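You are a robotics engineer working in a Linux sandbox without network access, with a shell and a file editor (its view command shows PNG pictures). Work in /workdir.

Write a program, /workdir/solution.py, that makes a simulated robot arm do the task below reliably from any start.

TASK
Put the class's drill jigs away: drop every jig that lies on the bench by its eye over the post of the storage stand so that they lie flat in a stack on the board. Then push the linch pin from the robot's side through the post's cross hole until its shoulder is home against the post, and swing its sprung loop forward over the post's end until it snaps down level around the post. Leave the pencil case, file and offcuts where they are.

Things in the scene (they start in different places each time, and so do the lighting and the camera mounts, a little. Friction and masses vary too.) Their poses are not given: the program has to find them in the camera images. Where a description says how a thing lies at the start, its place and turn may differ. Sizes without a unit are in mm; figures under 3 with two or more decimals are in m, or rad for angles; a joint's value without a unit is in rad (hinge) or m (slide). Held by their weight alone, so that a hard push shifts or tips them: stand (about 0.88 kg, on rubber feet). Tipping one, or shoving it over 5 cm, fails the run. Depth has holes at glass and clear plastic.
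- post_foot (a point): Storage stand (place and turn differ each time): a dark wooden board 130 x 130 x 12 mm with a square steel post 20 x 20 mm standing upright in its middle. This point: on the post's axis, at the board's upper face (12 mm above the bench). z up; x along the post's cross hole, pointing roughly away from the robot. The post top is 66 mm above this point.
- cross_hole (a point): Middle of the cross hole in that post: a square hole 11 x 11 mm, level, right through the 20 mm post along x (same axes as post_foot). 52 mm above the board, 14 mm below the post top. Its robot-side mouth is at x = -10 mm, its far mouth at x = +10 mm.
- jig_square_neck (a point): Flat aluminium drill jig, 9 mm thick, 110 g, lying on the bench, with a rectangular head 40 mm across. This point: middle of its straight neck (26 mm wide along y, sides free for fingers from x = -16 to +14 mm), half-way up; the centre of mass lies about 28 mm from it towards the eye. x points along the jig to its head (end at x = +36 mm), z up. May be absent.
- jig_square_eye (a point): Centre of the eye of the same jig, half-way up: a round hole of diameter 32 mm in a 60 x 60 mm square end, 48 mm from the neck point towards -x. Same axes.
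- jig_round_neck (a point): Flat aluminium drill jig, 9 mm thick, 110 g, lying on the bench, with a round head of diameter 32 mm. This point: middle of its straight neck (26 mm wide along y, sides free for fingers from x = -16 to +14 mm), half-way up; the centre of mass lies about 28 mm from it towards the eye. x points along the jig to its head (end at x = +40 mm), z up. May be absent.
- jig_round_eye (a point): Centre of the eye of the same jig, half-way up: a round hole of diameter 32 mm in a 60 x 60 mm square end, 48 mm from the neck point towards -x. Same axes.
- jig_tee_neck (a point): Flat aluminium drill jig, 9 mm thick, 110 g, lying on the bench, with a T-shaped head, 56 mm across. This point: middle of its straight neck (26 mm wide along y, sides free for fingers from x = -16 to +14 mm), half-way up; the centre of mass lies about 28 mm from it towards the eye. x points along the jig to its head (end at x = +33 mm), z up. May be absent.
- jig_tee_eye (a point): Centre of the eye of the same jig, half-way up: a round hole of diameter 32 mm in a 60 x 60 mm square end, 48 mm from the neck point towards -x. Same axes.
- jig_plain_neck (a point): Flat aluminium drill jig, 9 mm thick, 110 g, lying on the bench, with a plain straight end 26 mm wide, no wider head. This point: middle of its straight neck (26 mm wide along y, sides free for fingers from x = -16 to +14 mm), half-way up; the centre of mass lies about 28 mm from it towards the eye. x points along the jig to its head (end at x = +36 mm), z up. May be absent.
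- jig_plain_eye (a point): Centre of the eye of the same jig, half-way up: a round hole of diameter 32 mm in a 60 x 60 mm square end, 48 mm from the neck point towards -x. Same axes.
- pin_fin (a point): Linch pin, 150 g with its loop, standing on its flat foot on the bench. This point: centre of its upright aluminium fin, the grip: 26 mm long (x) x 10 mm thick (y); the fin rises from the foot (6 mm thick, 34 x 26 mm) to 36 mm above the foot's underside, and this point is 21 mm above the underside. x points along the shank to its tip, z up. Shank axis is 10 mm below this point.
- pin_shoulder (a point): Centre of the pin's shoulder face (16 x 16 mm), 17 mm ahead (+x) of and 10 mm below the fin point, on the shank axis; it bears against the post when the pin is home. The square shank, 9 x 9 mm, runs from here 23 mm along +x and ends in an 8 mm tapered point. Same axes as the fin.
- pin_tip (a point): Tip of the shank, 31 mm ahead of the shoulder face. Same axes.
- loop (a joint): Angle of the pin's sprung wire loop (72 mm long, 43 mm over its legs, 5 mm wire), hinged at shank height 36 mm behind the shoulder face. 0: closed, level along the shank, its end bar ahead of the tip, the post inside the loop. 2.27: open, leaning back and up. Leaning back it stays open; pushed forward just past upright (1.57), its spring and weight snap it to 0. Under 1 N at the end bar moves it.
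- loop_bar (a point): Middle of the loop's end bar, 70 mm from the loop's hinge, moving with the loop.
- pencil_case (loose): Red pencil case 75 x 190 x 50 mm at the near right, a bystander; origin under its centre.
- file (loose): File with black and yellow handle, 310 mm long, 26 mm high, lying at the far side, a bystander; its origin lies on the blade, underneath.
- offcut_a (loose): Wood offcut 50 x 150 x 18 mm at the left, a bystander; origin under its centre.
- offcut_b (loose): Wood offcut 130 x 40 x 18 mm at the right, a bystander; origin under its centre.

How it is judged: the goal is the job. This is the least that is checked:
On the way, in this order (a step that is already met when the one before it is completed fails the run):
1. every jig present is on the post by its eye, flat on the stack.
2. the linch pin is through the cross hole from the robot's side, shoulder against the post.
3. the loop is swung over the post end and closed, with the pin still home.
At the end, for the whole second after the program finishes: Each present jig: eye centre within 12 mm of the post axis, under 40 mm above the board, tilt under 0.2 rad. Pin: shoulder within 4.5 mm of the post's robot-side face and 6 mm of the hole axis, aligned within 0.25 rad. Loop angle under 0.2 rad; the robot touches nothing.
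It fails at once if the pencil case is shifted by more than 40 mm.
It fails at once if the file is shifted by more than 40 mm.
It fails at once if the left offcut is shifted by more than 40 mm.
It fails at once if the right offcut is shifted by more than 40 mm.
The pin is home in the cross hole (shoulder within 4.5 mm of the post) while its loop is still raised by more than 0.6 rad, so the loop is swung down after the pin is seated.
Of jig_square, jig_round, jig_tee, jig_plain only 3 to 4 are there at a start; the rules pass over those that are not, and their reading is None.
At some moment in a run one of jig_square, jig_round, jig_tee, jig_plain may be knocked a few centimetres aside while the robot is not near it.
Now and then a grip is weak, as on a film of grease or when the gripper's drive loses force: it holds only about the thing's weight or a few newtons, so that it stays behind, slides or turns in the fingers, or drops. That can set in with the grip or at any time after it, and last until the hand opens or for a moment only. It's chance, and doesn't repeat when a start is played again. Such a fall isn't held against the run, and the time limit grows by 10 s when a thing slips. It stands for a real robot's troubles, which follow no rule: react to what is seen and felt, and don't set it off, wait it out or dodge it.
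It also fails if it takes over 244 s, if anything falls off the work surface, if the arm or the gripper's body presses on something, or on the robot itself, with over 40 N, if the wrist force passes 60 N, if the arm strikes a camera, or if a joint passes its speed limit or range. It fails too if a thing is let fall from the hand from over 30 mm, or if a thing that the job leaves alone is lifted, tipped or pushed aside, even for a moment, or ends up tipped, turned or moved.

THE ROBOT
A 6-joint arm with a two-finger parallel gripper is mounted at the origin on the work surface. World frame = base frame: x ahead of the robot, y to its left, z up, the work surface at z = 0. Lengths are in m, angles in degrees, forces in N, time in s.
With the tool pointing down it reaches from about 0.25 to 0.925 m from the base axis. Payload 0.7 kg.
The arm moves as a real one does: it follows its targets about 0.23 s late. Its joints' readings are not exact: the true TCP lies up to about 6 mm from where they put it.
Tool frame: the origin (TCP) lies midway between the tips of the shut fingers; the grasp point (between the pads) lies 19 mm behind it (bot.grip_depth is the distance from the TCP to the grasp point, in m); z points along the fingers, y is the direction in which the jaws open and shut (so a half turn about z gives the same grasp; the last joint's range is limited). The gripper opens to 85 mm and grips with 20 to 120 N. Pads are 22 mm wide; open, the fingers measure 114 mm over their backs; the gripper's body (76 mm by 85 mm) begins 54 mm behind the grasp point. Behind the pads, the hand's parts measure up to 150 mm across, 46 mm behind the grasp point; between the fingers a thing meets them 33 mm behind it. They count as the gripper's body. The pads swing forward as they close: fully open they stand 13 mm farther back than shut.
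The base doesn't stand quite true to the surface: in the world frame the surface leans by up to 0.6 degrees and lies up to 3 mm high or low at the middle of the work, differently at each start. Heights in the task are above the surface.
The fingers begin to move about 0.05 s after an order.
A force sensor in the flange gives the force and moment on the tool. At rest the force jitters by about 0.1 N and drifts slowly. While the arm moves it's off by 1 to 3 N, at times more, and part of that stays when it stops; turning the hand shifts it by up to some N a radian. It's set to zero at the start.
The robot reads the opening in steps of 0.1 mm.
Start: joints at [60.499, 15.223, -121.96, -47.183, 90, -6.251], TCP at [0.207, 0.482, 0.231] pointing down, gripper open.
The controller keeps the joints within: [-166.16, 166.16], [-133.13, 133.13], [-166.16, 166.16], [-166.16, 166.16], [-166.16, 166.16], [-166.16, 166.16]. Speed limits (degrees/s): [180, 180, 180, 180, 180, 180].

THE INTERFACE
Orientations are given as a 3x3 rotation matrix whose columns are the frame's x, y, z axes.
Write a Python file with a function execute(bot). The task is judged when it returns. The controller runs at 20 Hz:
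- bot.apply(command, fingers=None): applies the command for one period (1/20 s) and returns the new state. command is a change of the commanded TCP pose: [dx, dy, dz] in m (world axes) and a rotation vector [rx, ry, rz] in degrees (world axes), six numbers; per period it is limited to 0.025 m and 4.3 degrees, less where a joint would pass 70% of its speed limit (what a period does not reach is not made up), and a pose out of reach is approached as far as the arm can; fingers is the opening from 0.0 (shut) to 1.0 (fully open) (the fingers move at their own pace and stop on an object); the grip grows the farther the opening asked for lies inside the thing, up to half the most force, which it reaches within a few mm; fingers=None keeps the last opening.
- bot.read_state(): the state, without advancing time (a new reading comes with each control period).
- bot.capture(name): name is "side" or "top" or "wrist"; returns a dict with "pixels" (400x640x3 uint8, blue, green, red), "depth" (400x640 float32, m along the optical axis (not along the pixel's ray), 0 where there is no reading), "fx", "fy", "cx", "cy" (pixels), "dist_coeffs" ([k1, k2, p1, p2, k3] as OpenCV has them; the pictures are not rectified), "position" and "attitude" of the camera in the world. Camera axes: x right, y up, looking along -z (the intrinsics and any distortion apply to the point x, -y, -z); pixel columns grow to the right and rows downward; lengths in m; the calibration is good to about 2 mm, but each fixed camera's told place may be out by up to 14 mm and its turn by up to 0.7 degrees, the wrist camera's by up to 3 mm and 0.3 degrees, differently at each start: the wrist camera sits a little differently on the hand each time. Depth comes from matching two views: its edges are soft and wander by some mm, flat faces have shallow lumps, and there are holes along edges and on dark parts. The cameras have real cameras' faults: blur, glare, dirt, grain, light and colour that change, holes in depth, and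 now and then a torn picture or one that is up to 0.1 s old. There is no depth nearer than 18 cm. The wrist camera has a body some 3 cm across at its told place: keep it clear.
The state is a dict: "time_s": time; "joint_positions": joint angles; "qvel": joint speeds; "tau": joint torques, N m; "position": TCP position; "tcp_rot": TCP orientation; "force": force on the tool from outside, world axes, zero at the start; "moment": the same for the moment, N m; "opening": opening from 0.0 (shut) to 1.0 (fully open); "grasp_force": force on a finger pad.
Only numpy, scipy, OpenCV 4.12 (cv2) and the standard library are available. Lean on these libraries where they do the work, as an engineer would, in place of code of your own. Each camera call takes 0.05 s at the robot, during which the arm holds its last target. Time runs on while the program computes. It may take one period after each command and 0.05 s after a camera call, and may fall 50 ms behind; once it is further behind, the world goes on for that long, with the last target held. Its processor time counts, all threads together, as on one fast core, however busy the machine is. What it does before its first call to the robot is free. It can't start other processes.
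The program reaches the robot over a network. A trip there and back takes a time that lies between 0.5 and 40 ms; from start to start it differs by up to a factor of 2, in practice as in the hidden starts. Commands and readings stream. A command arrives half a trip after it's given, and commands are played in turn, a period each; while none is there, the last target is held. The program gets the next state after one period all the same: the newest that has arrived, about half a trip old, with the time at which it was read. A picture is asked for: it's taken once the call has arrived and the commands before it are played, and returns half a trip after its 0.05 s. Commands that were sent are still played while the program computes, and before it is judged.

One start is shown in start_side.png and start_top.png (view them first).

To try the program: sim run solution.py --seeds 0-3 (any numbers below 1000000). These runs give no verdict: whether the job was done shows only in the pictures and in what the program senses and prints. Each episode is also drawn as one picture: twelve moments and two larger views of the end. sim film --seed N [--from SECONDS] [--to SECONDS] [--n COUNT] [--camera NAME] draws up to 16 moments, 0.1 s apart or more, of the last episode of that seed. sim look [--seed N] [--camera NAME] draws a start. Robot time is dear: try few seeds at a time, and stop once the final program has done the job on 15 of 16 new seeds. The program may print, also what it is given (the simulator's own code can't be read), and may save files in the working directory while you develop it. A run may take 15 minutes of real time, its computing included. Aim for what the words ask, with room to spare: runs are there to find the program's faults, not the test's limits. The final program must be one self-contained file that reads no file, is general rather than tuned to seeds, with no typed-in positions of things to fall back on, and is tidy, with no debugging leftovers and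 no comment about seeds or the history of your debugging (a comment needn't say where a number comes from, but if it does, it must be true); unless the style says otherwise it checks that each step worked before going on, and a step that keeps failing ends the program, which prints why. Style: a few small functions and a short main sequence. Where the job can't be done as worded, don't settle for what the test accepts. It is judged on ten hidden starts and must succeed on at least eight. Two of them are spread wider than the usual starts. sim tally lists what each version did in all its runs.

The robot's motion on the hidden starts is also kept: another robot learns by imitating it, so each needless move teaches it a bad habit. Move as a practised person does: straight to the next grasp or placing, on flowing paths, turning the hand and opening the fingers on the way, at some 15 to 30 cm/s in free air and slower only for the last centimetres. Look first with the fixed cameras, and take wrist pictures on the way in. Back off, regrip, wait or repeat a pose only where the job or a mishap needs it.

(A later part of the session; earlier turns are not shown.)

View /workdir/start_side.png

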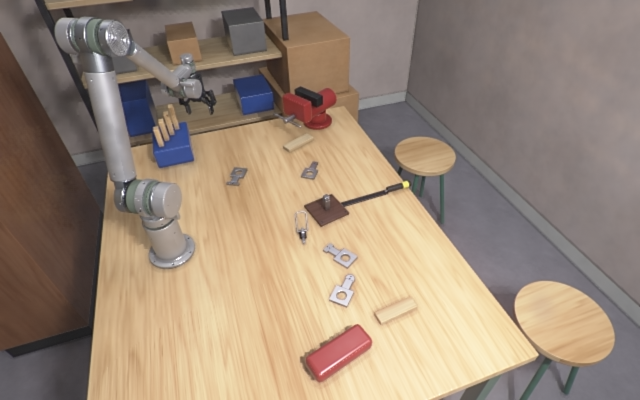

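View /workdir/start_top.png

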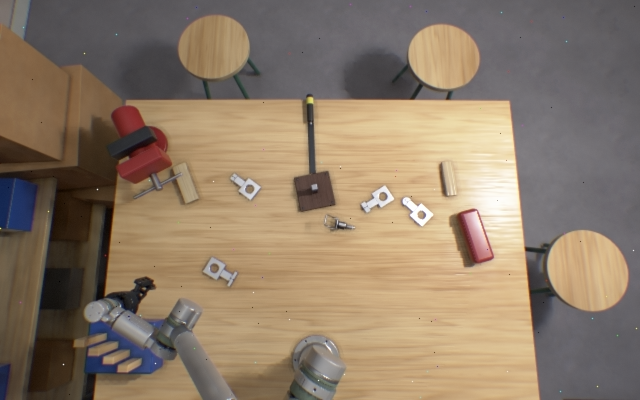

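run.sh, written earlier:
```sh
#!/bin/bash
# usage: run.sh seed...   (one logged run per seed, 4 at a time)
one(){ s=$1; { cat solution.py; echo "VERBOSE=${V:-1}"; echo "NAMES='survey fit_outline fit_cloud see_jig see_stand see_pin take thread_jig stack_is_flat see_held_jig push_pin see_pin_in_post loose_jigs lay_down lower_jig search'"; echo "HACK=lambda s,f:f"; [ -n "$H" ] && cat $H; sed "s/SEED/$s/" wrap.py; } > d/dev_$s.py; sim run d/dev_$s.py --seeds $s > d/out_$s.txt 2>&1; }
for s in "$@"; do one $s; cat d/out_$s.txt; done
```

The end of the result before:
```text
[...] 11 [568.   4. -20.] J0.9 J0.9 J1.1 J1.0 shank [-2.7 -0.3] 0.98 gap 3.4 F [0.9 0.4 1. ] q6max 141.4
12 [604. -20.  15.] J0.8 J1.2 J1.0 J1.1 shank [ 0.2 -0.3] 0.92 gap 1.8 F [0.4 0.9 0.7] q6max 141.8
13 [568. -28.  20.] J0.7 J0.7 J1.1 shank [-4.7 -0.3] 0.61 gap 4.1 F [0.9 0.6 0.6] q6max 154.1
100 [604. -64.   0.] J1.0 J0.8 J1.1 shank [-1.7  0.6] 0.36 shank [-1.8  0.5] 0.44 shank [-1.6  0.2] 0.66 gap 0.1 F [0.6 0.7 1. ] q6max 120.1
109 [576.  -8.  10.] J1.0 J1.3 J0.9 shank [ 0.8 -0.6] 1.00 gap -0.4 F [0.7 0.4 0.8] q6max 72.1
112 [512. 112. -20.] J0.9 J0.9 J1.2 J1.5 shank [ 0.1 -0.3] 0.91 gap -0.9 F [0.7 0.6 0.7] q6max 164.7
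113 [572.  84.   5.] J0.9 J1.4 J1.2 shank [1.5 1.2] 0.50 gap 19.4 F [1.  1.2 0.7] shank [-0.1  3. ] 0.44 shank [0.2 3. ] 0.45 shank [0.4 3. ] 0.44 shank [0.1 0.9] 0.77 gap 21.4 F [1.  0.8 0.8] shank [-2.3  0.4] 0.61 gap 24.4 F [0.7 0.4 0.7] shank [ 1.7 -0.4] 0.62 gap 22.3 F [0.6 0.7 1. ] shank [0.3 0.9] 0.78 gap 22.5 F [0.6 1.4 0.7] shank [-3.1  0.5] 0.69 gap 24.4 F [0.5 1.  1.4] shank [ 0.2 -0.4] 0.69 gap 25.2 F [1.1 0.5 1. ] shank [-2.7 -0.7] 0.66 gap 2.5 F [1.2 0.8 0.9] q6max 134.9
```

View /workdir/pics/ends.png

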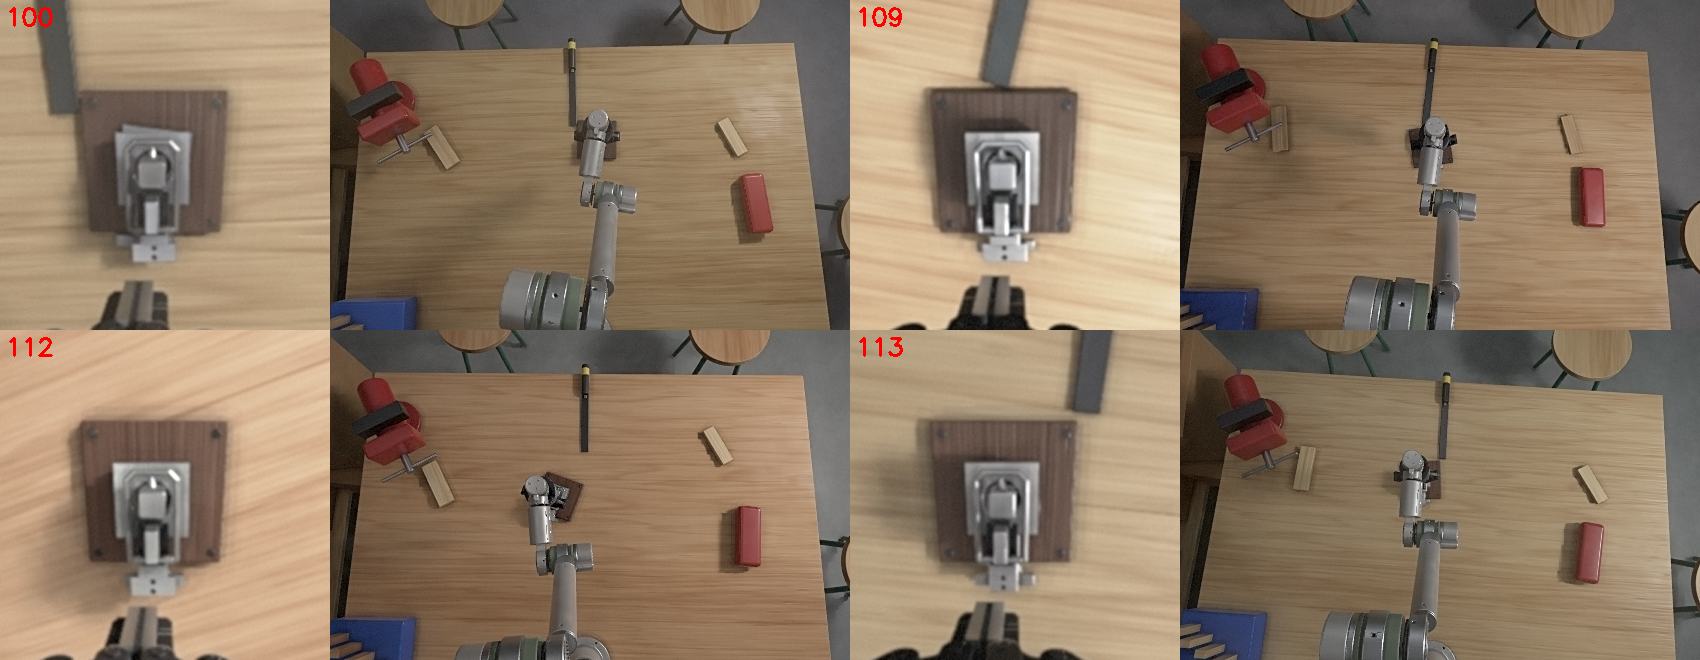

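```bash
cd /workdir && cat solution.py
```

```bash
cd /workdir && cat d/out_113.txt | head -120; cat wrap.py run.sh t14.py st.py ed.py; sim tally | tail -30
```

```text
"""Stack the drill jigs on the stand's post, push the linch pin home and close its loop.

Poses are 4x4 matrices with z up. The hand grips a thing with its own x along the thing's x,
which puts the wrist camera over the working end:
  hand:  at the TCP, x towards the wrist camera
  jig:   under the middle of the neck, x towards the eye
  pin:   under the middle of the fin, x towards the tip
  stand: at the foot of the post, x along the cross hole
"""
from collections import deque, namedtuple
from contextlib import suppress
from functools import cached_property
from types import SimpleNamespace

import cv2
import numpy as np
from numpy.linalg import inv, norm
from scipy.spatial import cKDTree

MM, DEG, PERIOD = 0.001, np.pi / 180, 0.05
BLUE, GREEN, RED = range(3)
UP = np.array([0, 0, 1])

JIG_THICK, JIG_MIDDLE, EYE_X = 9 * MM, 25 * MM, 48 * MM
BOARD_THICK, POST_TOP, POST_HALF, HOLE_Z = 12 * MM, 66 * MM, 10 * MM, 52 * MM
SHANK_Z, SHOULDER_X, HINGE_X = 11 * MM, 17 * MM, -19 * MM
LOOP_OPEN, WIRE_RADIUS = 2.27, 2.5 * MM

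FULL_OPENING = 85 * MM
WRIST_RANGE = 164.5 * DEG
ARM_OFFSET = 57 * MM            # of the arm's plane from the base axis
FAST, BRISK, TURN_RATE = 0.28, 0.18, 75 * DEG
TRAVEL_Z = 0.105                # above the bench: clears the post and the pin's loop
FEWEST_JIGS, MOST_JIGS = 3, 4
PIN_REACH = 0.78
TRIES = 6


class Failure(Exception):
    """A step that cannot be done."""


# ---------------------------------------------------------------- poses

def pose(x=0.0, y=0.0, z=0.0, yaw=0.0, roll=0.0, pitch=0.0):
    """Turn by yaw about z, then lean about the parent frame's x and y."""
    m = np.eye(4)
    m[:3, :3] = cv2.Rodrigues(np.array([roll, pitch, 0.0]))[0] @ cv2.Rodrigues(np.array([0.0, 0.0, yaw]))[0]
    m[:3, 3] = x, y, z
    return m


def numbers(m):
    """The six numbers that pose() takes."""
    roll, pitch = np.array([-m[1, 2], m[0, 2]]) / np.sinc(tilt(m) / np.pi)
    flat = pose(roll=roll, pitch=pitch)[:3, :3].T @ m[:3, :3]
    return np.r_[m[:3, 3], np.arctan2(flat[1, 0], flat[0, 0]), roll, pitch]


def tilt(m):
    return np.arccos(min(m[2, 2], 1.0))


def raised(m, height):
    return pose(z=height) @ m


def placed(m, points):
    """From a frame to its parent."""
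    return np.asarray(points) @ m[:3, :3].T + m[:3, 3]


def within(m, points):
    """From the parent into a frame."""
    return (np.asarray(points) - m[:3, 3]) @ m[:3, :3]


def apart(a, b):
    return norm(a[:2, 3] - b[:2, 3])


def lies_on(m, bench):
    return tilt(inv(bench) @ m) < 5 * DEG and abs(within(bench, m[:3, 3])[2]) < 2 * MM


def level(m, bench):
    """The pose let down flat onto the bench."""
    x, y, _, yaw, _, _ = numbers(inv(bench) @ m)
    return bench @ pose(x, y, 0, yaw)


# ---------------------------------------------------------------- shapes

def edges(corners, z, step):
    """Points and outward normals along an anticlockwise polyline given in mm."""
    rows = []
    for a, b in zip(np.array(corners[:-1], float), np.array(corners[1:], float)):
        length = norm(b - a)
        normal = (b - a)[::-1] * (1, -1) / length
        for t in np.linspace(2.5 / length, 1 - 2.5 / length, int(length / step)):
            rows.append([*(a + t * (b - a)) * MM, z * MM, *normal, 0])
    return np.array(rows)


def square(half):
    return [(half, -half), (half, half), (-half, half), (-half, -half), (half, -half)]


def grid(xs, ys, zs, step):
    """Points that fill a box given in mm."""
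    axes = [np.linspace(lo, hi, 1 + int(np.ceil((hi - lo) / step))) for lo, hi in (xs, ys, zs)]
    return np.stack(np.meshgrid(*axes), -1).reshape(-1, 3) * MM


def on_jig(x, y, margin=0.0):
    end = (abs(x - EYE_X) < 30 * MM + margin) & (abs(y) < 30 * MM + margin)
    neck = (abs(x + 7 * MM) < 29 * MM + margin) & (abs(y) < 13 * MM + margin)
    return (end | neck) & (np.hypot(x - EYE_X, y) > 16 * MM - margin)


def on_board(x, y):
    return np.maximum(abs(x), abs(y)) < 65 * MM


def on_pin(x, y):
    body = (abs(x + 2 * MM) < 19 * MM) & (abs(y) < 11 * MM) | (abs(x - 30 * MM) < 16 * MM) & (abs(y) < 5 * MM)
    loop = abs(np.maximum(abs(x + 42 * MM) - 3 * MM, abs(y)) - 19 * MM) < 3 * MM
    return np.maximum(body, 0.7 * loop)


def box_distance(points, boxes):
    """Signed distance to the nearest of some boxes given in mm."""
    boxes = np.array(boxes) * MM
    out = abs(points[:, None] - boxes.mean(2)) - np.ptp(boxes, axis=2) / 2
    return (norm(np.maximum(out, 0), axis=2) + np.minimum(out.max(2), 0)).min(1)


def loop_frame(angle):
    return pose(HINGE_X, 0, SHANK_Z, pitch=-angle)


def pin_distance(points, angle):
    wire = box_distance(within(loop_frame(angle), points), LOOP_AXES) - WIRE_RADIUS
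    return np.minimum(box_distance(points, PIN_BOXES), wire)


def loop_top(angle):
    return placed(loop_frame(angle), np.vstack([grid(*axis, 2) for axis in LOOP_AXES[1:]])) + UP * WIRE_RADIUS


def pin_top(angle):
    """Points on the pin that show from above."""
    return np.vstack([grid(xs, ys, (z, z), 3) for xs, ys, (_, z) in PIN_BOXES] + [loop_top(angle)])


RIM = np.array([[np.cos(a), np.sin(a), 0] for a in np.arange(0, 360, 9) * DEG])
JIG_EDGES = np.vstack([
    edges([(-14, -12.7), (18.3, -12.7), (18.3, -29.7), (77.7, -29.7), (77.7, 29.7), (18.3, 29.7), (18.3, 12.7),
           (-14, 12.7)], 9, 2),
    np.hstack([RIM * 16.5 * MM + (EYE_X, 0, JIG_THICK), -RIM])])
JIG_FACE = np.array([p for p in grid((-30, 78), (-27, 27), (9, 9), 4) if on_jig(p[0], p[1], -3 * MM)])
JIG_COVER = np.array([p for p in grid((-42, 81), (-33, 33), (9, 9), 3) if on_jig(p[0], p[1], 3 * MM)])
BOARD_EDGES = edges(square(64.5), 0, 3)
STAND_EDGES = np.vstack([BOARD_EDGES, edges(square(9.4), 66, 0.7)])
BOARD_FACE = np.array([p for p in grid((-56, 56), (-56, 56), (0, 0), 7) if np.hypot(p[0], p[1]) > 48 * MM])
SHANK_EDGES = edges([(17, -4.4), (40, -4.4), (48, -1.2), (48, 1.2), (40, 4.4), (17, 4.4)], 14.5, 1)
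PIN_BOXES = [((-13, 13), (-5, 5), (6, 36)), ((13, 17), (-8, 8), (3, 19)), ((17, 42), (-4.5, 4.5), (6.5, 15.5)),
             ((42, 47), (-2, 2), (9, 13))]
LOOP_AXES = [((0, 0), (-19, 19), (0, 0)), ((0, 66), (-19, -19), (0, 0)), ((0, 66), (19, 19), (0, 0)),
             ((70, 70), (-15, 15), (0, 0))]

# grip: the hand's pose on it; width: between the pads; opening: on the way in; height: of the gripped part;
# standoff: how far behind it the hand looks from; hang: how far it can hang below the fingers
Kind = namedtuple("Kind", "name grip width opening height standoff hang")
JIG = Kind("jig", pose(-3 * MM, 0, 2 * MM), 26 * MM, 42 * MM, JIG_THICK, 15 * MM, 80 * MM)
PIN = Kind("pin", pose(-1 * MM, 0, 13 * MM), 10 * MM, 30 * MM, 36 * MM, 45 * MM, 30 * MM)

PIN_HOME = pose(-POST_HALF - SHOULDER_X, 0, HOLE_Z - SHANK_Z)       # in the stand's frame
ALL_ROUND = np.arange(0, 360, 10) * DEG
PIXELS = np.mgrid[0:640, 0:400].T
WORK, WORK_REACH = pose(0.52), (0.33, 0.56)                         # the part of the bench the arm can work on


# ---------------------------------------------------------------- seeing

class View:
    """One picture, with its camera's geometry."""

    def __init__(self, shot):
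        self.pixels, self.depth = shot["pixels"], shot["depth"]
        self.camera = np.eye(4)
        self.camera[:3] = np.c_[shot["attitude"] * (1, -1, -1), shot["position"]]
        self.focal, self.centre = np.array([shot["fx"], shot["fy"]]), np.array([shot["cx"], shot["cy"]])
        self.lens = shot["dist_coeffs"]

    @cached_property
    def light(self):
        light = np.sqrt(cv2.cvtColor(self.pixels, cv2.COLOR_BGR2GRAY).astype(np.float32) + 4)
        return light / np.percentile(light[40:230:6, 160:480:6], 70).astype(np.float32)

    def blue_over(self, channel):
        """High on grey metal and low on wood, in light or shade."""
        blue, other = (cv2.GaussianBlur(self.pixels[..., i].astype(np.float32), (5, 5), 0.8) for i in (BLUE, channel))
        return np.log((blue + 6) / (other + 6))

    @cached_property
    def metal(self):
        return self.blue_over(RED)

    @cached_property
    def metal_in_glare(self):
        """Glare saturates red first."""
        return 1.6 * self.blue_over(GREEN)

    def heights(self, frame):
        """Each pixel's height above a frame's xy plane, nan where there is no depth."""
        row = (inv(frame) @ self.camera)[2]
        u, v = ((np.arange(n) - c) / f for n, c, f in zip((640, 400), self.centre, self.focal))
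        height = self.depth * (row[0] * u + row[1] * v[:, None] + row[2]) + row[3]
        return np.where(self.depth > 0, height, np.nan).astype(np.float32)

    def project(self, points):
        p = within(self.camera, points)
        xy = p[..., :2] / np.maximum(p[..., 2:], 0.01)
        r2 = (xy ** 2).sum(-1, keepdims=True)
        k1, k2, _, _, k3 = self.lens
        return xy * (1 + r2 * (k1 + r2 * (k2 + r2 * k3))) * self.focal + self.centre

    def points(self, pixels):
        """World points of those of the wrist camera's pixels that have depth."""
        pixels = np.clip(np.round(pixels).astype(int), 0, (639, 399))
        depth = self.depth[pixels[:, 1], pixels[:, 0]]
        rays = np.c_[(pixels - self.centre) / self.focal, np.ones(len(pixels))]
        return placed(self.camera, (rays * depth[:, None])[depth > 0])

    def cloud(self, frame, radius, stride):
        """The depth points around a frame's z axis, in that frame."""
        corners = self.project(placed(frame, grid((-1, 1), (-1, 1), (-0.5, 0.5), 2) / MM * radius))
        (u0, v0), (u1, v1) = np.clip([corners.min(0), corners.max(0)], 0, (640, 400)).astype(int)
        points = within(frame, self.points(np.mgrid[u0:u1:stride, v0:v1:stride].reshape(2, -1).T))
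        return points[np.hypot(points[:, 0], points[:, 1]) < radius]


def sample(image, pixels):
    return cv2.remap(image, pixels.astype(np.float32), None, cv2.INTER_LINEAR, borderMode=cv2.BORDER_REPLICATE)


def behind_hand(pixels):
    """Which wrist pixels the gripper may cover, or lie outside the picture."""
    u, v = pixels[..., 0] - 320, pixels[..., 1]
    return (v > 231) & (abs(u) < 55 + 2.2 * (v - 231)) | (abs(u) > 312) | (abs(v - 200) > 192)


def match(view, image, frame, reach, cell, shape, yaws, least, radius=62 * MM, middle=0.0):
    """Poses on a frame's xy plane where the image looks like shape(x, y), best first."""
    n = int(radius / cell)
    xs, ys = (np.arange(-int(r / cell) - n, int(r / cell) + n + 1) * cell for r in reach)
    x, y = np.meshgrid(xs, ys, indexing="ij")
    plan = sample(image, view.project(placed(frame, np.stack([x, y, 0 * x], -1))))
    x, y = np.mgrid[-n:n + 1, -n:n + 1] * cell
    scores = []
    for yaw in yaws:
        template = shape(x * np.cos(yaw) + y * np.sin(yaw) + middle, y * np.cos(yaw) - x * np.sin(yaw))
        template = cv2.GaussianBlur(template.astype(np.float32), (0, 0), 0.8)
        scores.append(cv2.matchTemplate(plan, template, cv2.TM_CCOEFF_NORMED))
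    scores = np.array(scores)
    best, found = scores.max(0), []
    while best.max() > least:
        i, j = np.unravel_index(best.argmax(), best.shape)
        found.append(frame @ pose(xs[i + n], ys[j + n], 0, yaws[scores[:, i, j].argmax()]) @ pose(-middle))
        cv2.circle(best, (int(j), int(i)), int(55 * MM / cell), 0, -1)
    return found


def match_jigs(view, image, bench, reach, cell, least):
    found = match(view, image, bench @ pose(z=JIG_THICK), reach, cell, on_jig, ALL_ROUND, least, middle=JIG_MIDDLE)
    return [m @ pose(z=-JIG_THICK) for m in found]


def match_board(view, image, bench, reach, cell):
    return match(view, image, raised(bench, BOARD_THICK), reach, cell, on_board, np.arange(-45, 45, 5) * DEG, 0.45,
                 radius=95 * MM)


def match_pin(view, jigs, stand):
    """The rough pose of the best pin-like shape that is tall and thin, or None. The jigs are painted out first."""
    heights, metal = view.heights(WORK), view.metal_in_glare.copy()
    for jig in jigs:
        mask = np.zeros(metal.shape, np.uint8)
        for u, v in view.project(placed(jig, JIG_COVER)).round().astype(int).tolist():
            cv2.circle(mask, (u, v), 1, 1, -1)
        metal[mask > 0] = np.median(metal[cv2.dilate(mask, np.ones((9, 9))) > mask])
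    relief = np.nan_to_num(heights - np.nanmedian(heights[abs(heights) < 0.05])).clip(-0.02, 0.08)
    for pin in match(view, metal + 12 * relief, raised(WORK, 25 * MM), WORK_REACH, 3 * MM, on_pin, ALL_ROUND, 0.55,
                     middle=-10 * MM):
        around = sample(relief, view.project(placed(pin, grid((-70, 50), (-45, 45), (0, 0), 3)))[None])
        low, most, top = np.percentile(around, (40, 75, 98))
        tall_and_thin = top - low > 18 * MM and most - low < 15 * MM
        if tall_and_thin and apart(pin, stand) > 60 * MM and apart(pin, pose()) < PIN_REACH:
            return raised(pin, -25 * MM)
    return None


def find_bench(view, near):
    """The bench around a place, as a frame on its surface."""
    frame = pose(*near[:2, 3])
    points = view.cloud(frame, 0.2, 5)
    points = points[abs(points[:, 2]) < 0.04]
    if len(points) < 200:
        raise Failure("the wrist camera does not see the bench")
    rows = np.c_[points[:, :2], np.ones(len(points))]
    plane = np.array([0, 0, np.percentile(points[:, 2], 30)])
    for band in (6, 4, 3, 2, 2):
        flat = abs(points[:, 2] - rows @ plane) < band * MM
        plane = np.linalg.lstsq(rows[flat], points[flat, 2], rcond=None)[0]
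    return frame @ pose(0, 0, plane[2], 0, plane[1], -plane[0])


def solve(guess, slack, errors, start):
    """The pose near a guess with the least robust errors(pose); slack is the guess's spread in mm and degrees."""
    scale = np.array(slack) * (MM, MM, MM, DEG, DEG, DEG)
    change = numbers(inv(guess) @ start) / scale
    for _ in range(5):
        error = errors(guess @ pose(*change * scale))
        slopes = np.array([errors(guess @ pose(*(change + d) * scale)) - error for d in 0.01 * np.eye(6)]) / 0.01
        weighted = slopes / (1 + error ** 2)
        change -= np.linalg.solve(weighted @ slopes.T + np.eye(6), weighted @ error + change)
    return guess @ pose(*change * scale)


def find_edges(view, images, frame, model, reach):
    """The strongest edge across each model point: its pixel, its normal and its strength."""
    pixels = view.project(placed(frame, model[:, :3]))
    along = view.project(placed(frame, model[:, :3] + MM * np.cross(UP, model[:, 3:]))) - pixels
    along /= norm(along, axis=1, keepdims=True)
    normal = along[:, ::-1] * (1, -1)
    steps = np.arange(-reach - 1, reach + 1.1, 0.5)
    lines = pixels[:, None] + steps[:, None] * normal[:, None]
    profiles = np.mean([[sample(image, lines + side * along[:, None]) for side in (-1, 0, 1)] for image in images], 1)
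    slope, steps = norm(profiles[..., 3:] - profiles[..., :-3], axis=0), steps[:-3] + 0.75
    peak = (slope[:, 1:-1] >= slope[:, :-2]) & (slope[:, 1:-1] >= slope[:, 2:])
    slope = np.nan_to_num(slope)
    best = 1 + (peak * slope[:, 1:-1] / (1 + (steps[1:-1] / reach) ** 2)).argmax(1)
    a, b, c = (slope[np.arange(len(model)), best + i] for i in (-1, 0, 1))
< truncated lines 345-684 >
...w: see(view, near))
        if found is None:
            return None
        near, rest = found, Arm.reachable(viewpoint(found, kind)) - arm.path[-1]
        if norm(rest[:2]) < 55 * MM and abs(rest[3]) < 30 * DEG:
            break
    return near


def take(arm, thing, kind):
    """Come down on a thing and grip it. Returns its pose in the hand, or None."""
    goal = thing @ kind.grip @ pose(y=-arm.pads_y)
    arm.guarded([(goal @ pose(z=kind.height + 12 * MM), BRISK), (goal, 0.07)], 0.025, arm.feels(UP, 8))
    if within(goal, arm.hand[:3, 3])[2] < 3.5 * MM:
        arm.grip()
        if arm.holds(kind):
            x, _, z = within(arm.hand, thing[:3, 3])
            return pose(x, arm.pads_y, z)
    print(f"The grip on the {kind.name} missed.")
    arm.release(kind)
    return None


def lift(arm, z, kind):
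    """Raise the held thing, gripping it again if the grip gives way before it has left its place."""
    start = arm.aim
    for _ in range(3):
        if arm.rise(z, lambda: not arm.holds_firmly(kind)):
            return True
        if arm.hand[2, 3] > start[2, 3] + 3 * MM or not arm.holds(kind):
            break
        print(f"The grip on the {kind.name} gave way at lift-off: gripping again.")
        arm.halt()
        arm.release(kind)
        arm.move(start, 0.05)
        arm.grip()
    return False


def give_up_grip(arm, origin, kind):
    """After a slip, lay the thing back where it came from if it is still held. Returns about where it is."""
    print(f"The {kind.name} " + ("is badly held: laying it down." if arm.holds(kind) else "was lost from the grip."))
    arm.halt()
    if arm.holds(kind):
        goal = origin @ kind.grip
        height = arm.hand[2, 3] - goal[2, 3]
        hang = min(height, kind.hang)
        above = goal @ pose(0.7 * hang if kind is JIG else 0)     # so that a hanging jig is drawn out flat
        if (arm.move(raised(above, height), BRISK, lambda: not arm.holds(kind))
                and arm.move(raised(above, hang), BRISK, lambda: not arm.holds(kind))):
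            arm.settle(0.05)
            arm.open(kind.width - 1 * MM)
            arm.guarded([(raised(goal, 1 * MM), 0.05)], 0.01, arm.feels(UP, 7))
    x, y, _, yaw, _, _ = numbers(arm.hand)
    arm.release(kind)
    return pose(x, y, 0, yaw)


def fixed_views(arm):
    return [View(arm.bot.capture(name)) for name in ("top", "side")]


def stand_back(arm):
    """Clear the fixed cameras' view of the bench."""
    arm.rise(TRAVEL_Z)
    arm.move(pose(0.3, 0, 0.25, np.clip(arm.path[-1][3], -90 * DEG, 90 * DEG)), FAST)
    arm.settle(0.03)


# ---------------------------------------------------------------- the jigs

def spot_jigs(view, known, things):
    """Jigs in a fixed camera's picture other than the known ones, and clear of some (pose, radius) things."""
    found = []
    for image in (view.metal, view.metal_in_glare):
        for jig in match_jigs(view, image, WORK, WORK_REACH, 4 * MM, 0.79):
            taken = things + [(other @ pose(JIG_MIDDLE), 65 * MM) for other in known + found]
            if all(apart(jig @ pose(JIG_MIDDLE), place) > radius for place, radius in taken):
                found.append(jig)
    return found


def stack_turn(stand, pin):
    """The stack's turn on the stand. Necks towards the robot lie under the pin's way in and would catch it
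    if it slipped, so they go there unless the standing pin is in the way of the jig or the hand."""
    def clearance(turn):
        points = within(stand @ pose(yaw=turn) @ pose(-EYE_X), placed(pin, pin_top(LOOP_OPEN)))
        return box_distance(points, [((-42, 78), (-30, 30), (-20, 99)), ((-22, 22), (-65, 65), (20, 99))]).min()
    return 0.0 if clearance(0.0) > 12 * MM else max((90 * DEG, -90 * DEG), key=clearance)


def on_post(site, z):
    """A jig's pose with its eye on the post, z above the board."""
    return site.stand @ pose(0, 0, z, site.turn) @ pose(-EYE_X)


def align_jig(arm, site, held):
    """Bring the held jig over the post. Returns its pose in the hand as seen there, or None if it slips."""
    def trouble():
        return not arm.holds_firmly(JIG) or (arm.hand[2, 3] > 0.06 and arm.jolted())

    if not (lift(arm, TRAVEL_Z, JIG) and arm.move(on_post(site, POST_TOP + 17 * MM) @ inv(held), FAST, trouble)
            and arm.settle(0.007, trouble)):
        return None

    def see(view):
        jig = see_held_jig(view, held)
        stand = None if jig is None else see_stand(view, site.stand, covered_by(view, jig))
        return None if stand is None else (stand, inv(view.hand) @ jig)

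    seen = observe(arm, see)
    if seen is None:
        return None
    site.stand, held = seen
    arm.pads_y = held[1, 3]
    entry = on_post(site, POST_TOP + 8 * MM) @ inv(held)
    correction = apart(entry, arm.aim)
    arm.move(entry, 0.07)
    if correction > 3 * MM:
        arm.settle(0.02)
    return held


def lower_jig(arm, site, held):
    """Slide the held jig down the post. Returns False if it stops well short of the stack."""
    def height():
        return within(site.stand, (arm.hand @ held)[:3, 3])[2]

    def stop():
        return (touch() if height() > POST_TOP - 10 * MM else press()) or not arm.holds(JIG)

    touch, press, seat = arm.feels(UP, 4), arm.feels(UP, 12), site.count * JIG_THICK
    legs = ((POST_TOP - 6 * MM, 0.04), (seat + 5 * MM, 0.1), (seat, 0.03))
    arm.guarded([(on_post(site, z) @ inv(held), speed) for z, speed in legs if z < height()], 0.015, stop)
    return not arm.holds(JIG) or height() < seat + 15 * MM


def thread_jig(arm, site, jig, held):
    """Put the held jig on the stack and let go. Returns about where it is."""
    threaded = apart(jig @ pose(EYE_X), site.stand) < 10 * MM
    for attempt in range(3):
        if attempt or not threaded:
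            held = align_jig(arm, site, held)
            if held is None:
                break
        if lower_jig(arm, site, held):
            arm.release(JIG)
            return on_post(site, site.count * JIG_THICK)
        print("The jig caught on the post.")
    return give_up_grip(arm, jig, JIG)


def stack_has_grown(arm, site, onward):
    """Check the stack while rising and setting off onward, and stop for a good look only if in doubt."""
    def see(view):
        return stack_is_flat(view, site.stand, site.count + 1)

    height = site.stand[2, 3] + site.count * JIG_THICK + 62 * MM
    arm.rise(max(TRAVEL_Z, height + 20 * MM))
    arm.move(onward, FAST, lambda: arm.hand[2, 3] > height)
    if observe(arm, see, pictures=1):
        return True
    arm.move(viewpoint(on_post(site, site.count * JIG_THICK), JIG), BRISK)
    arm.settle(0.02)
    return observe(arm, see)


def stray_jig(arm, site, near, others):
    """Where the fixed cameras see a jig that is not one of the others; near if they see none."""
    top, side = fixed_views(arm)
    strays = (spot_jigs(top, others, [(site.stand, 65 * MM)])
              or spot_jigs(side, others, [(site.stand, 0.11), (site.pin_place, 70 * MM)]))
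    return min(strays, key=lambda m: apart(m, near), default=near)


def stack_jig(arm, site, near, others, onward):
    """Move one jig from the bench to the stack."""
    confirmed = False
    for attempt in range(TRIES):
        jig = locate(arm, near, JIG, lambda view, near: see_jig(view, near, site))
        if jig is None:
            if attempt and not confirmed:
                print("What the fixed cameras took for a jig is none.")
                return
            print("The jig is not where it was expected: looking for it.")
            stand_back(arm)
            near = stray_jig(arm, site, on_post(site, 0), others)
            continue
        confirmed, held = True, take(arm, jig, JIG)
        near = jig if held is None else thread_jig(arm, site, jig, held)
        if apart(near @ pose(EYE_X), site.stand) < 40 * MM and stack_has_grown(arm, site, onward):
            site.count += 1
            return
        if apart(near, jig) > 30 * MM:
            near = stray_jig(arm, site, near, others)
    raise Failure(f"jig {site.count + 1} could not be found, or would not go onto the post")


def stack_jigs(arm, site, jigs, pin):
    """Stack the jigs, and look once more for any that the arm hid at first."""
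    for _ in range(2):
        jigs.sort(key=lambda m: apart(m, arm.hand))
        while jigs:
            near = jigs.pop(0)
            stack_jig(arm, site, near, jigs, viewpoint(jigs[0], JIG) if jigs else viewpoint(pin, PIN))
        if site.count == MOST_JIGS:
            return
        arm.open(PIN.opening)
        arm.move(viewpoint(pin, PIN), FAST)
        arm.settle(0.1)
        jigs = spot_jigs(View(arm.bot.capture("top")), [], [(site.stand, 65 * MM)])
        if not jigs:
            break
    if site.count < FEWEST_JIGS:
        raise Failure(f"only {site.count} jigs were found")


# ---------------------------------------------------------------- the pin

def on_hole_axis(site, x, z=0.0):
    """The pin's pose x short of home and z above the hole."""
    return site.stand @ PIN_HOME @ pose(-x, 0, z)


def align_pin(arm, site, held):
    """Bring the held pin to the hole's mouth. Returns its pose in the hand as seen there, or None if it slips."""
    def trouble():
        return not arm.holds_firmly(PIN) or (arm.hand[2, 3] > 0.05 and arm.jolted())

    ahead = on_hole_axis(site, 46 * MM, 9 * MM) @ inv(held)
    beside = within(ahead, arm.aim[:3, 3])[0] > -10 * MM and abs(within(ahead, arm.aim[:3, 3])[1]) > 20 * MM
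    if not (lift(arm, ahead[2, 3], PIN) and (not beside or arm.move(ahead @ pose(-30 * MM), FAST, trouble))
            and arm.move(ahead, BRISK, trouble) and arm.settle(0.007, trouble)):
        return None

    def see(view):
        stand = see_stand(view, site.stand)
        pin, share = fit_outline(view, view.hand @ held, (2, 3, 0.1, 0.3, 0.1, 0.1), SHANK_EDGES)
        return None if stand is None or share < 0.5 else (stand, inv(view.hand) @ pin)

    seen = observe(arm, see)
    if seen is None:
        return None
    site.stand, held = seen
    return held


def push_pin(arm, site, held):
    """Push the held pin along the hole until it is stopped. Returns how far it is from home."""
    def gap():
        return -within(site.stand @ PIN_HOME, (arm.hand @ held)[:3, 3])[0]

    touch = arm.feels(-site.stand[:3, 0], 4)

    def stop():
        return touch() or not arm.holds(PIN)

    legs = ((22 * MM, 0.025), (4 * MM, 0.04), (-3 * MM, 0.012))
    arm.guarded([(on_hole_axis(site, x) @ inv(held), speed) for x, speed in legs if x < gap()], 0.003, stop)
    return gap()


def in_hole(pin, stand):
    x, y, z = within(stand @ PIN_HOME, pin[:3, 3])
    return x > -24 * MM and np.hypot(y, z) < 15 * MM


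def insert_pin(arm, site, pin, held):
    """Put the held pin through the post and let go. Returns about where it is."""
    started = in_hole(pin, site.stand)
    for attempt, sag in enumerate((0, 3 * MM, -6 * MM)):      # if blocked, the pin may sit lower or higher in the grip
        if attempt or not started:
            held = align_pin(arm, site, held @ pose(z=-sag))
            if held is None:
                break
            arm.move(on_hole_axis(site, 39 * MM) @ inv(held), 0.04)
        gap = push_pin(arm, site, held)
        if gap < 12 * MM or not arm.holds(PIN):
            arm.release(PIN)
            arm.rise(arm.aim[2, 3] + 70 * MM)
            return on_hole_axis(site, gap)
        print("The pin caught at the hole.")
        arm.move(on_hole_axis(site, 45 * MM) @ inv(held), 0.06)
    return give_up_grip(arm, site.pin_place, PIN)


def seat_pin(arm, site, near):
    """Move the pin into the cross hole. Returns its pose there."""
    def see(view, near):
        if apart(near, site.stand) < 80 * MM:
            stand = see_stand(view, site.stand)
            site.stand = site.stand if stand is None else stand
        return see_pin(view, near, site)

    searched = False
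    for _ in range(TRIES):
        pin = locate(arm, near, PIN, see)
        if pin is None:
            if searched:
                break
            print("The pin is not where it was expected: looking for it.")
            searched = True
            stand_back(arm)
            near = match_pin(View(arm.bot.capture("top")), [], site.stand)
            if near is None:
                break
            continue
        if is_home(pin, site.stand):
            return pin
        if in_hole(pin, site.stand):
            print("The pin is not quite home: pushing it again.")
            pin = on_hole_axis(site, -within(site.stand @ PIN_HOME, pin[:3, 3])[0])
        elif apart(pin, site.stand) > 0.11:
            site.pin_place = pin
        held = take(arm, pin, PIN)
        near = pin if held is None else insert_pin(arm, site, pin, held)
    raise Failure("the pin could not be found upright, or would not go home in the cross hole")


def close_loop(arm, site, pin):
    """Swing the loop over with the shut fingers. They rise with its end bar, which would jam on a level push."""
    home = pose(0, 0, pin[2, 3] - on_hole_axis(site, 0)[2, 3]) @ on_hole_axis(site, 0)
    arm.open(0)
    for x, z, speed in ((-95, 88, BRISK), (-95, 22, BRISK), (-70, 56, 0.07), (-50, 65, 0.09), (-14, 66, 0.09),
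                        (-20, 120, BRISK)):
        if not arm.move(home @ pose(x * MM, 0, z * MM), speed, arm.jolted):
            arm.halt()
            arm.rise(home[2, 3] + 120 * MM)
            break
    arm.settle(0.02)
    return observe(arm, lambda view: loop_is_shut(view, site))


# ---------------------------------------------------------------- the job

def survey(arm):
    """Rough poses of the stand, the jigs and the pin, from the fixed cameras."""
    for attempt in range(TRIES):
        top, side = fixed_views(arm)
        view = side if attempt % 3 == 2 else top
        stands = match_board(view, -np.log(view.light), WORK, WORK_REACH, 4 * MM)
        if not stands:
            continue
        jigs = spot_jigs(top, [], [(stands[0], 65 * MM)])
        pin = match_pin(view, jigs, stands[0])
        if pin is None:
            continue
        if len(jigs) < MOST_JIGS:
            jigs += spot_jigs(side, jigs, [(stands[0], 65 * MM), (pin, 70 * MM)])
        return stands[0], jigs, pin
    raise Failure("the stand and the pin are not both in sight")


def lock_stack(arm, site, pin):
    for _ in range(3):
        pin = seat_pin(arm, site, pin)
        if close_loop(arm, site, pin):
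            return
        print("The loop does not show as shut.")
    raise Failure("the loop would not close")


def execute(bot):
    try:
        arm = Arm(bot)
        stand, jigs, pin = survey(arm)
        site = SimpleNamespace(stand=stand, turn=stack_turn(stand, pin), count=0, pin_place=pin)
        stack_jigs(arm, site, jigs, pin)
        lock_stack(arm, site, pin)
        print(f"Done: {site.count} jigs stacked, pin home, loop shut.")
    except Failure as why:
        print("Stopped:", why)
```

```text
seed 113: ran (90.82 s, 0.75 s of it while the program computed)
  peaks (forces smoothed over 0.04 s; joint_speed as a share of its limit): {'wrist_N': 13.64, 'joint_speed': 0.53}
  printed:
      0.41 c2 survey ([572.0, 84.0, 12.0, 5.0, -0.0, 0.0], ([644.3, -287.4, 0.0, -100.0, -0.0, 0.0], [372.1, 364.8, 0.0, 130.0, -0.0, 0.0], [547.5, 331.4, 0.0, 160.0, -0.0, 0.0]), [421.4, 241.7, 0.0, 50.0, -0.0, 0.0]) 451ms
      1.88 c3 fit_outline ([353.0, 361.9, 0.5, 135.4, -0.3, 0.8], 0.83) 21ms
      1.88 c3 see_jig [353.0, 361.9, 0.5, 135.4, -0.1, 0.4] 42ms
      3.38 c3 take [3.0, 0.0, -3.0, 0.0, -0.0, 0.0] 33ms
      6.63 c4 fit_outline ([524.1, 82.6, 95.7, 4.3, 0.6, -1.7], 0.93) 18ms
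      6.63 c4 see_held_jig [524.1, 82.6, 95.7, 4.3, 0.6, -1.7] 18ms
      6.63 c4 fit_outline ([560.8, 77.6, 11.1, 5.1, -0.2, 0.7], 0.80) 11ms
      6.63 c4 fit_outline ([560.7, 77.8, 10.5, 5.2, -0.2, 0.7], 0.77) 11ms
      6.63 c4 see_stand [560.7, 77.8, 10.5, 5.2, -0.2, 0.7] 47ms
      8.78 c4 lower_jig True 31ms
      8.93 c4 thread_jig [512.9, 73.4, 11.1, 5.2, -0.2, 0.7] 199ms
      9.74 c5 stack_is_flat True 4ms
     12.21 c6 fit_outline ([526.3, 328.8, -0.3, 159.3, 0.2, 0.6], 0.80) 16ms
     12.21 c6 see_jig [526.3, 328.8, -0.5, 159.3, 0.1, 0.6] 28ms
     13.71 c6 take [3.6, 1.3, -3.2, 0.0, -0.0, 0.0] 32ms
     17.32 c7 fit_outline ([513.2, 74.7, 95.4, 5.2, 0.2, 0.3], 0.92) 15ms
     17.32 c7 see_held_jig [513.2, 74.7, 95.4, 5.2, 0.2, 0.3] 15ms
     17.32 c7 fit_outline ([560.8, 77.7, 10.7, 5.2, -0.2, 0.7], 0.61) 10ms
     17.32 c7 fit_outline ([560.5, 77.8, 10.5, 5.2, -0.2, 0.7], 0.74) 11ms
     17.32 c7 see_stand [560.5, 77.8, 10.5, 5.2, -0.2, 0.7] 41ms
     18.87 c7 lower_jig True 34ms
     19.02 c7 thread_jig [512.8, 73.5, 20.1, 5.2, -0.2, 0.7] 191ms
     19.82 c8 stack_is_flat True 4ms
     21.64 c9 fit_outline ([634.1, -296.7, -3.2, -101.7, 0.3, 1.0], 0.83) 20ms
     21.64 c9 see_jig [634.1, -296.7, -3.2, -101.7, 0.4, 1.0] 38ms
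     23.14 c9 take [3.3, 1.4, -2.9, 0.0, -0.0, 0.0] 33ms
     25.95 c10 fit_outline ([514.1, 72.5, 94.1, 5.3, -0.2, -0.9], 0.94) 19ms
     25.95 c10 see_held_jig [514.1, 72.5, 94.1, 5.3, -0.2, -0.9] 20ms
     25.95 c10 fit_outline ([560.5, 77.6, 10.7, 5.1, -0.2, 0.7], 0.65) 14ms
     25.95 c10 fit_outline ([560.4, 78.6, 10.4, 5.3, -0.2, 0.7], 0.81) 13ms
     25.95 c10 see_stand [560.4, 78.6, 10.4, 5.3, -0.2, 0.7] 53ms
     27.40 c10 lower_jig True 33ms
     27.55 c10 thread_jig [512.8, 74.2, 29.0, 5.3, -0.2, 0.7] 187ms
     28.36 c11 stack_is_flat True 3ms
     29.45 c13 fit_pin ([408.9, 242.3, -0.2, 55.3, -0.1, 1.2], 2.23) 58ms
     29.45 c13 coverage 0.89 0ms
     29.45 c13 see_pin [408.9, 242.3, -0.2, 55.3, -0.3, 0.5] 91ms
     29.45 c13 is_home False 0ms
     31.25 c13 take [0.4, 1.5, -13.8, 0.0, -0.0, 0.0] 44ms
     33.36 c14 fit_outline ([561.2, 78.0, 10.6, 4.8, -0.2, 0.8], 0.26) 14ms
     33.36 c14 fit_outline ([560.2, 77.2, 10.6, 5.3, -0.2, 0.8], 0.61) 17ms
     33.36 c14 see_stand [560.2, 77.2, 10.6, 5.3, -0.2, 0.8] 57ms
     33.36 c14 fit_outline ([489.7, 74.7, 62.3, 5.4, -0.2, 0.6], 0.50) 14ms
     34.81 c14 push_pin 0.02 27ms
    The pin caught at the hole.
     35.98 c15 fit_outline ([564.4, 77.5, 10.7, 5.5, -0.2, 0.8], 0.49) 14ms
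     35.98 c15 fit_outline ([564.0, 77.1, 10.5, 5.6, -0.2, 0.7], 0.69) 15ms
     35.98 c15 see_stand [564.0, 77.1, 10.5, 5.6, -0.2, 0.7] 53ms
     35.98 c15 fit_outline ([488.6, 74.5, 62.6, 5.4, -0.2, 0.5], 0.44) 13ms
     36.02 c16 fit_outline ([564.3, 77.5, 10.5, 5.4, -0.2, 0.7], 0.32) 12ms
     36.02 c16 fit_outline ([564.1, 76.9, 10.4, 5.6, -0.2, 0.8], 0.70) 14ms
     36.02 c16 see_stand [564.1, 76.9, 10.4, 5.6, -0.2, 0.8] 48ms
     36.02 c16 fit_outline ([488.7, 74.5, 62.4, 5.4, -0.2, 0.6], 0.45) 11ms
     36.08 c17 fit_outline ([564.6, 77.5, 10.5, 5.4, -0.2, 0.7], 0.51) 13ms
     36.08 c17 fit_outline ([564.2, 77.1, 10.5, 5.5, -0.2, 0.7], 0.68) 16ms
     36.08 c17 see_stand [564.2, 77.1, 10.5, 5.5, -0.2, 0.7] 53ms
     36.08 c17 fit_outline ([488.7, 74.5, 62.3, 5.4, -0.2, 0.6], 0.44) 13ms
    The pin is badly held: laying it down.
     39.18 c17 give_up_grip [407.3, 241.3, 0.0, 55.3, -0.0, 0.0] 73ms
     39.18 c17 insert_pin [407.3, 241.3, 0.0, 55.3, -0.0, 0.0] 505ms
     40.61 c18 fit_pin ([405.9, 243.0, -0.0, 55.5, -0.3, 0.9], 2.21) 74ms
     40.61 c18 coverage 0.91 2ms
     40.61 c18 see_pin [405.9, 243.0, -0.1, 55.5, -0.3, 0.5] 105ms
     40.61 c18 is_home False 0ms
     42.46 c18 take [0.4, 1.5, -13.8, 0.0, -0.0, 0.0] 44ms
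     44.62 c19 fit_outline ([565.1, 77.6, 10.5, 5.5, -0.2, 0.8], 0.24) 13ms
     44.62 c19 fit_outline ([564.1, 76.8, 10.4, 5.7, -0.2, 0.8], 0.68) 17ms
     44.62 c19 see_stand [564.1, 76.8, 10.4, 5.7, -0.2, 0.8] 57ms
     44.62 c19 fit_outline ([488.2, 73.1, 62.7, 5.4, -0.2, 0.6], 0.77) 15ms
     46.12 c19 push_pin 0.02 25ms
    The pin caught at the hole.
     47.23 c20 fit_outline ([568.0, 77.3, 10.5, 5.6, -0.2, 0.7], 0.37) 15ms
     47.23 c20 fit_outline ([568.0, 77.2, 10.2, 5.9, -0.2, 0.8], 0.74) 18ms
     47.23 c20 see_stand [568.0, 77.2, 10.2, 5.9, -0.2, 0.8] 59ms
     47.23 c20 fit_outline ([490.9, 70.8, 62.5, 5.7, -0.2, 0.5], 0.61) 15ms
     48.67 c20 push_pin 0.02 23ms
    The pin caught at the hole.
     49.64 c21 fit_outline ([571.8, 77.2, 10.6, 5.5, -0.2, 0.7], 0.17) 15ms
     49.64 c21 fit_outline ([570.9, 76.4, 10.5, 6.1, -0.2, 0.7], 0.73) 16ms
     49.64 c21 see_stand [570.9, 76.4, 10.5, 6.1, -0.2, 0.7] 53ms
     49.64 c21 fit_outline ([498.3, 70.2, 61.7, 5.8, -0.1, 0.7], 0.62) 13ms
     50.99 c21 push_pin 0.02 22ms
    The pin caught at the hole.
    The pin is badly held: laying it down.
     54.49 c21 give_up_grip [404.2, 242.0, 0.0, 55.6, -0.0, 0.0] 68ms
     54.49 c21 insert_pin [404.2, 242.0, 0.0, 55.6, -0.0, 0.0] 518ms
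     55.85 c22 fit_pin ([402.7, 243.6, 0.1, 56.0, -0.4, 1.4], 2.19) 51ms
     55.85 c22 coverage 0.91 1ms
     55.85 c22 see_pin [402.7, 243.6, -0.1, 56.0, -0.3, 0.5] 83ms
     55.85 c22 is_home False 0ms
     57.75 c22 take [0.4, 1.5, -13.8, 0.0, -0.0, 0.0] 40ms
     59.91 c23 fit_outline ([575.1, 77.3, 10.6, 5.6, -0.2, 0.7], 0.23) 10ms
     59.91 c23 fit_outline ([574.1, 76.8, 10.4, 6.1, -0.2, 0.7], 0.71) 13ms
     59.91 c23 see_stand [574.1, 76.8, 10.4, 6.1, -0.2, 0.7] 47ms
     59.91 c23 fit_outline ([499.2, 71.1, 62.6, 6.1, -0.1, 0.6], 0.78) 11ms
     61.31 c23 push_pin 0.02 22ms
    The pin caught at the hole.
     62.42 c24 fit_outline ([576.4, 77.2, 10.4, 6.1, -0.2, 0.8], 0.47) 10ms
     62.42 c24 fit_outline ([576.1, 77.3, 10.2, 6.4, -0.2, 0.8], 0.61) 14ms
     62.42 c24 see_stand [576.1, 77.3, 10.2, 6.4, -0.2, 0.8] 49ms
     62.42 c24 fit_outline ([499.9, 70.2, 62.5, 6.3, -0.2, 0.5], 0.69) 11ms
     63.83 c24 push_pin 0.02 22ms
    The pin caught at the hole.
     64.78 c25 fit_outline ([580.9, 77.5, 10.5, 6.4, -0.2, 0.7], 0.16) 10ms
     64.78 c25 fit_outline ([580.2, 77.1, 10.2, 6.5, -0.2, 0.7], 0.75) 13ms
     64.78 c25 see_stand [580.2, 77.1, 10.2, 6.5, -0.2, 0.7] 41ms
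     64.78 c25 fit_outline ([505.0, 69.9, 61.7, 6.6, -0.2, 0.6], 0.69) 12ms
     66.13 c25 push_pin 0.03 22ms
    The pin caught at the hole.
    The pin is badly held: laying it down.
     69.63 c25 give_up_grip [401.0, 242.6, 0.0, 56.0, -0.0, 0.0] 72ms
     69.63 c25 insert_pin [401.0, 242.6, 0.0, 56.0, -0.0, 0.0] 470ms
     71.05 c26 fit_pin ([400.2, 244.4, 0.1, 56.1, -0.8, 1.0], 2.18) 66ms
     71.05 c26 coverage 0.91 2ms
     71.05 c26 see_pin [400.2, 244.4, -0.1, 56.1, -0.3, 0.5] 101ms
     71.05 c26 is_home False 0ms
     72.90 c26 take [0.5, 1.5, -13.8, 0.0, -0.0, 0.0] 43ms

# ---- development logging
import pickle as _pk, time as _t, traceback as _tb
np.set_printoptions(suppress=True,linewidth=170,precision=3)
_U=np.array([1e3,1e3,1e3,1/DEG,1/DEG,1/DEG])
_L={'steps':[],'caps':[],'calls':[]}; _B=[None]; _V=VERBOSE
def _f(x):
    if isinstance(x,np.ndarray) and x.shape==(4,4): return str((numbers(x)*_U).round(1).tolist())
    if isinstance(x,(tuple,list)): return '('+', '.join(_f(i) for i in x)+')'
    if isinstance(x,float): return '%.2f'%x
    return str(x) if isinstance(x,(bool,np.bool_,int,type(None))) else '.'
def _w(n):
    f=globals()[n]
    def g(*a,**k):
        t=_t.process_time(); r=f(*a,**k); T=_B[0].read_state()['time_s']
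        _L['calls'].append((n,T,len(_L['caps'])-1,[x if isinstance(x,(np.ndarray,tuple,float,int)) else None for x in a],r if n!='x' else None))
        if _V or n not in ('fit_outline','fit_pin','coverage'): print('%6.2f c%d %s %s %dms'%(T,len(_L['caps'])-1,n,_f(r),1e3*(_t.process_time()-t)))
        return r
    globals()[n]=g
for _n in NAMES.split():
    if _n in globals(): _w(_n)
class _Bot:
    def __init__(s,b): s.b=b; s.grip_depth=b.grip_depth; s.p=b.read_state()['position'].copy()
    def read_state(s): return s.b.read_state()
    def apply(s,c,f=None):
        st=s.b.apply(c,HACK(s,f)); s.p=s.p+c[:3]; _L['steps'].append((s.p,c,f,st)); return st
    def capture(s,n):
        c=s.b.capture(n); _L['caps'].append(dict(c,name=n,s=s.b.read_state())); return c
_ex=execute
def execute(bot):
    _B[0]=bot
    try: _ex(_Bot(bot))
    except Exception: print(_tb.format_exc())
    for c in _L['caps'][46:]: c['depth']=c['pixels']=None
    for c in _L['caps'][:46]: c['depth']=c['depth'].astype('f2') if len(_L['caps'])>32 else c['depth']
    _pk.dump(_L,open('d/run_SEED.pkl','wb'))
#!/bin/bash
# usage: run.sh seed...   (one logged run per seed, 4 at a time)
one(){ s=$1; { cat solution.py; echo "VERBOSE=${V:-1}"; echo "NAMES='survey fit_outline fit_pin see_jig see_stand see_pin take thread_jig stack_is_flat see_held_jig push_pin lower_jig give_up_grip stand_back loop_is_shut is_home insert_pin coverage'"; echo "HACK=lambda s,f:f"; [ -n "$H" ] && cat $H; sed "s/SEED/$s/" wrap.py; } > d/dev_$s.py; sim run d/dev_$s.py --seeds $s > d/out_$s.txt 2>&1; }
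for s in "$@"; do one $s; cat d/out_$s.txt; done
exec(open('solution.py').read())
import pickle,sys
U=np.array([1e3,1e3,1e3,1/DEG,1/DEG,1/DEG]);np.set_printoptions(suppress=True,linewidth=170)
for sd in sys.argv[1:]:
    L=pickle.load(open('d/run_%s.pkl'%sd,'rb'));S=L['steps'];T=np.array([s[3]['time_s'] for s in S]);F=np.array([s[3]['force'] for s in S]);o=[]
    for name,t,ci,a,r in L['calls']:
        if name=='fit_outline' and len(a[3])==len(SHANK_EDGES): o.append('shank %s %.2f'%((numbers(inv(a[1])@r[0])*U)[:2].round(1),r[1]))
        if name=='push_pin':
            k=(T>t-2)&(T<t-.5);o.append('gap %.1f F %s'%(r*1e3,abs(F[k]-F[k][0]).max(0).round(1)))
        if name=='lower_jig':
            k=(T>t-1.3)&(T<t-.3);o.append('J%s'%abs(F[k]-F[k][0]).max().round(1))
        if name=='see_stand' and r is not None: st=r
        if name=='survey': o.append(str((numbers(r[0])*U)[[0,1,3]].round()))
    print(sd,*o,'q6max %.1f'%max(abs(s[3]['joint_positions'][5]) for s in S))
import pickle,sys,numpy as np
np.set_printoptions(suppress=True,linewidth=170)
L=pickle.load(open('d/run_%s.pkl'%sys.argv[1],'rb'));a,b=map(float,sys.argv[2:4]);k=int(sys.argv[4]) if len(sys.argv)>4 else 1
for p,c,f,s in L['steps'][::k]:
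    if a<=s['time_s']<=b: print('%.2f'%s['time_s'],(p*1e3).round(1),(s['position']*1e3).round(1),s['force'].round(1),s['moment'].round(2),'%.1f %.0f q6 %.0f'%(s['opening']*85,s['grasp_force'],s['joint_positions'][5]))
s=open('solution.py').read()
def cut(a,b,new):
    global s
    i=s.index(a); j=s.index(b,i); s=s[:i]+new+s[j:]
def rep(a,b):
    global s
    assert s.count(a)==1,(a,s.count(a)); s=s.replace(a,b)
def save(): open('solution.py','w').write(s)
versions 1-10: 16 runs
version 11, d/dev_10.py: 1 runs, on seeds 10; peak wrist force 8 N, highest fall 0 mm, largest shift of a thing to be left alone 0 mm
version 12, d/dev_11.py: 1 runs, on seeds 11; peak wrist force 9 N, highest fall 0 mm, largest shift of a thing to be left alone 0 mm
version 13, d/dev_12.py: 1 runs, on seeds 12; peak wrist force 9 N, highest fall 0 mm, largest shift of a thing to be left alone 0 mm
version 14, d/dev_13.py: 1 runs, on seeds 13; peak wrist force 24 N, highest fall 2 mm, largest shift of a thing to be left alone 0 mm
version 15, probe.py: 24 runs, on seeds 100-123; peak wrist force 0 N, highest fall 0 mm, largest shift of a thing to be left alone 0 mm
version 16, d/dev_10.py: 1 runs, on seeds 10; peak wrist force 9 N, highest fall 0 mm, largest shift of a thing to be left alone 0 mm
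version 17, d/dev_11.py: 1 runs, on seeds 11; peak wrist force 9 N, highest fall 0 mm, largest shift of a thing to be left alone 0 mm
version 18, d/dev_13.py: 1 runs, on seeds 13; peak wrist force 10 N, highest fall 3 mm, largest shift of a thing to be left alone 0 mm
version 19, d/dev_100.py: 1 runs, on seeds 100; peak wrist force 13 N, highest fall 0 mm, largest shift of a thing to be left alone 0 mm
version 20, d/dev_109.py: 1 runs, on seeds 109; peak wrist force 14 N, highest fall 0 mm, largest shift of a thing to be left alone 0 mm
version 21, d/dev_112.py: 1 runs, on seeds 112; peak wrist force 7 N, highest fall 0 mm, largest shift of a thing to be left alone 0 mm
version 22, d/dev_113.py: 1 runs, on seeds 113; peak wrist force 14 N, highest fall 0 mm, largest shift of a thing to be left alone 0 mm
The program as it stands hasn't run.
```

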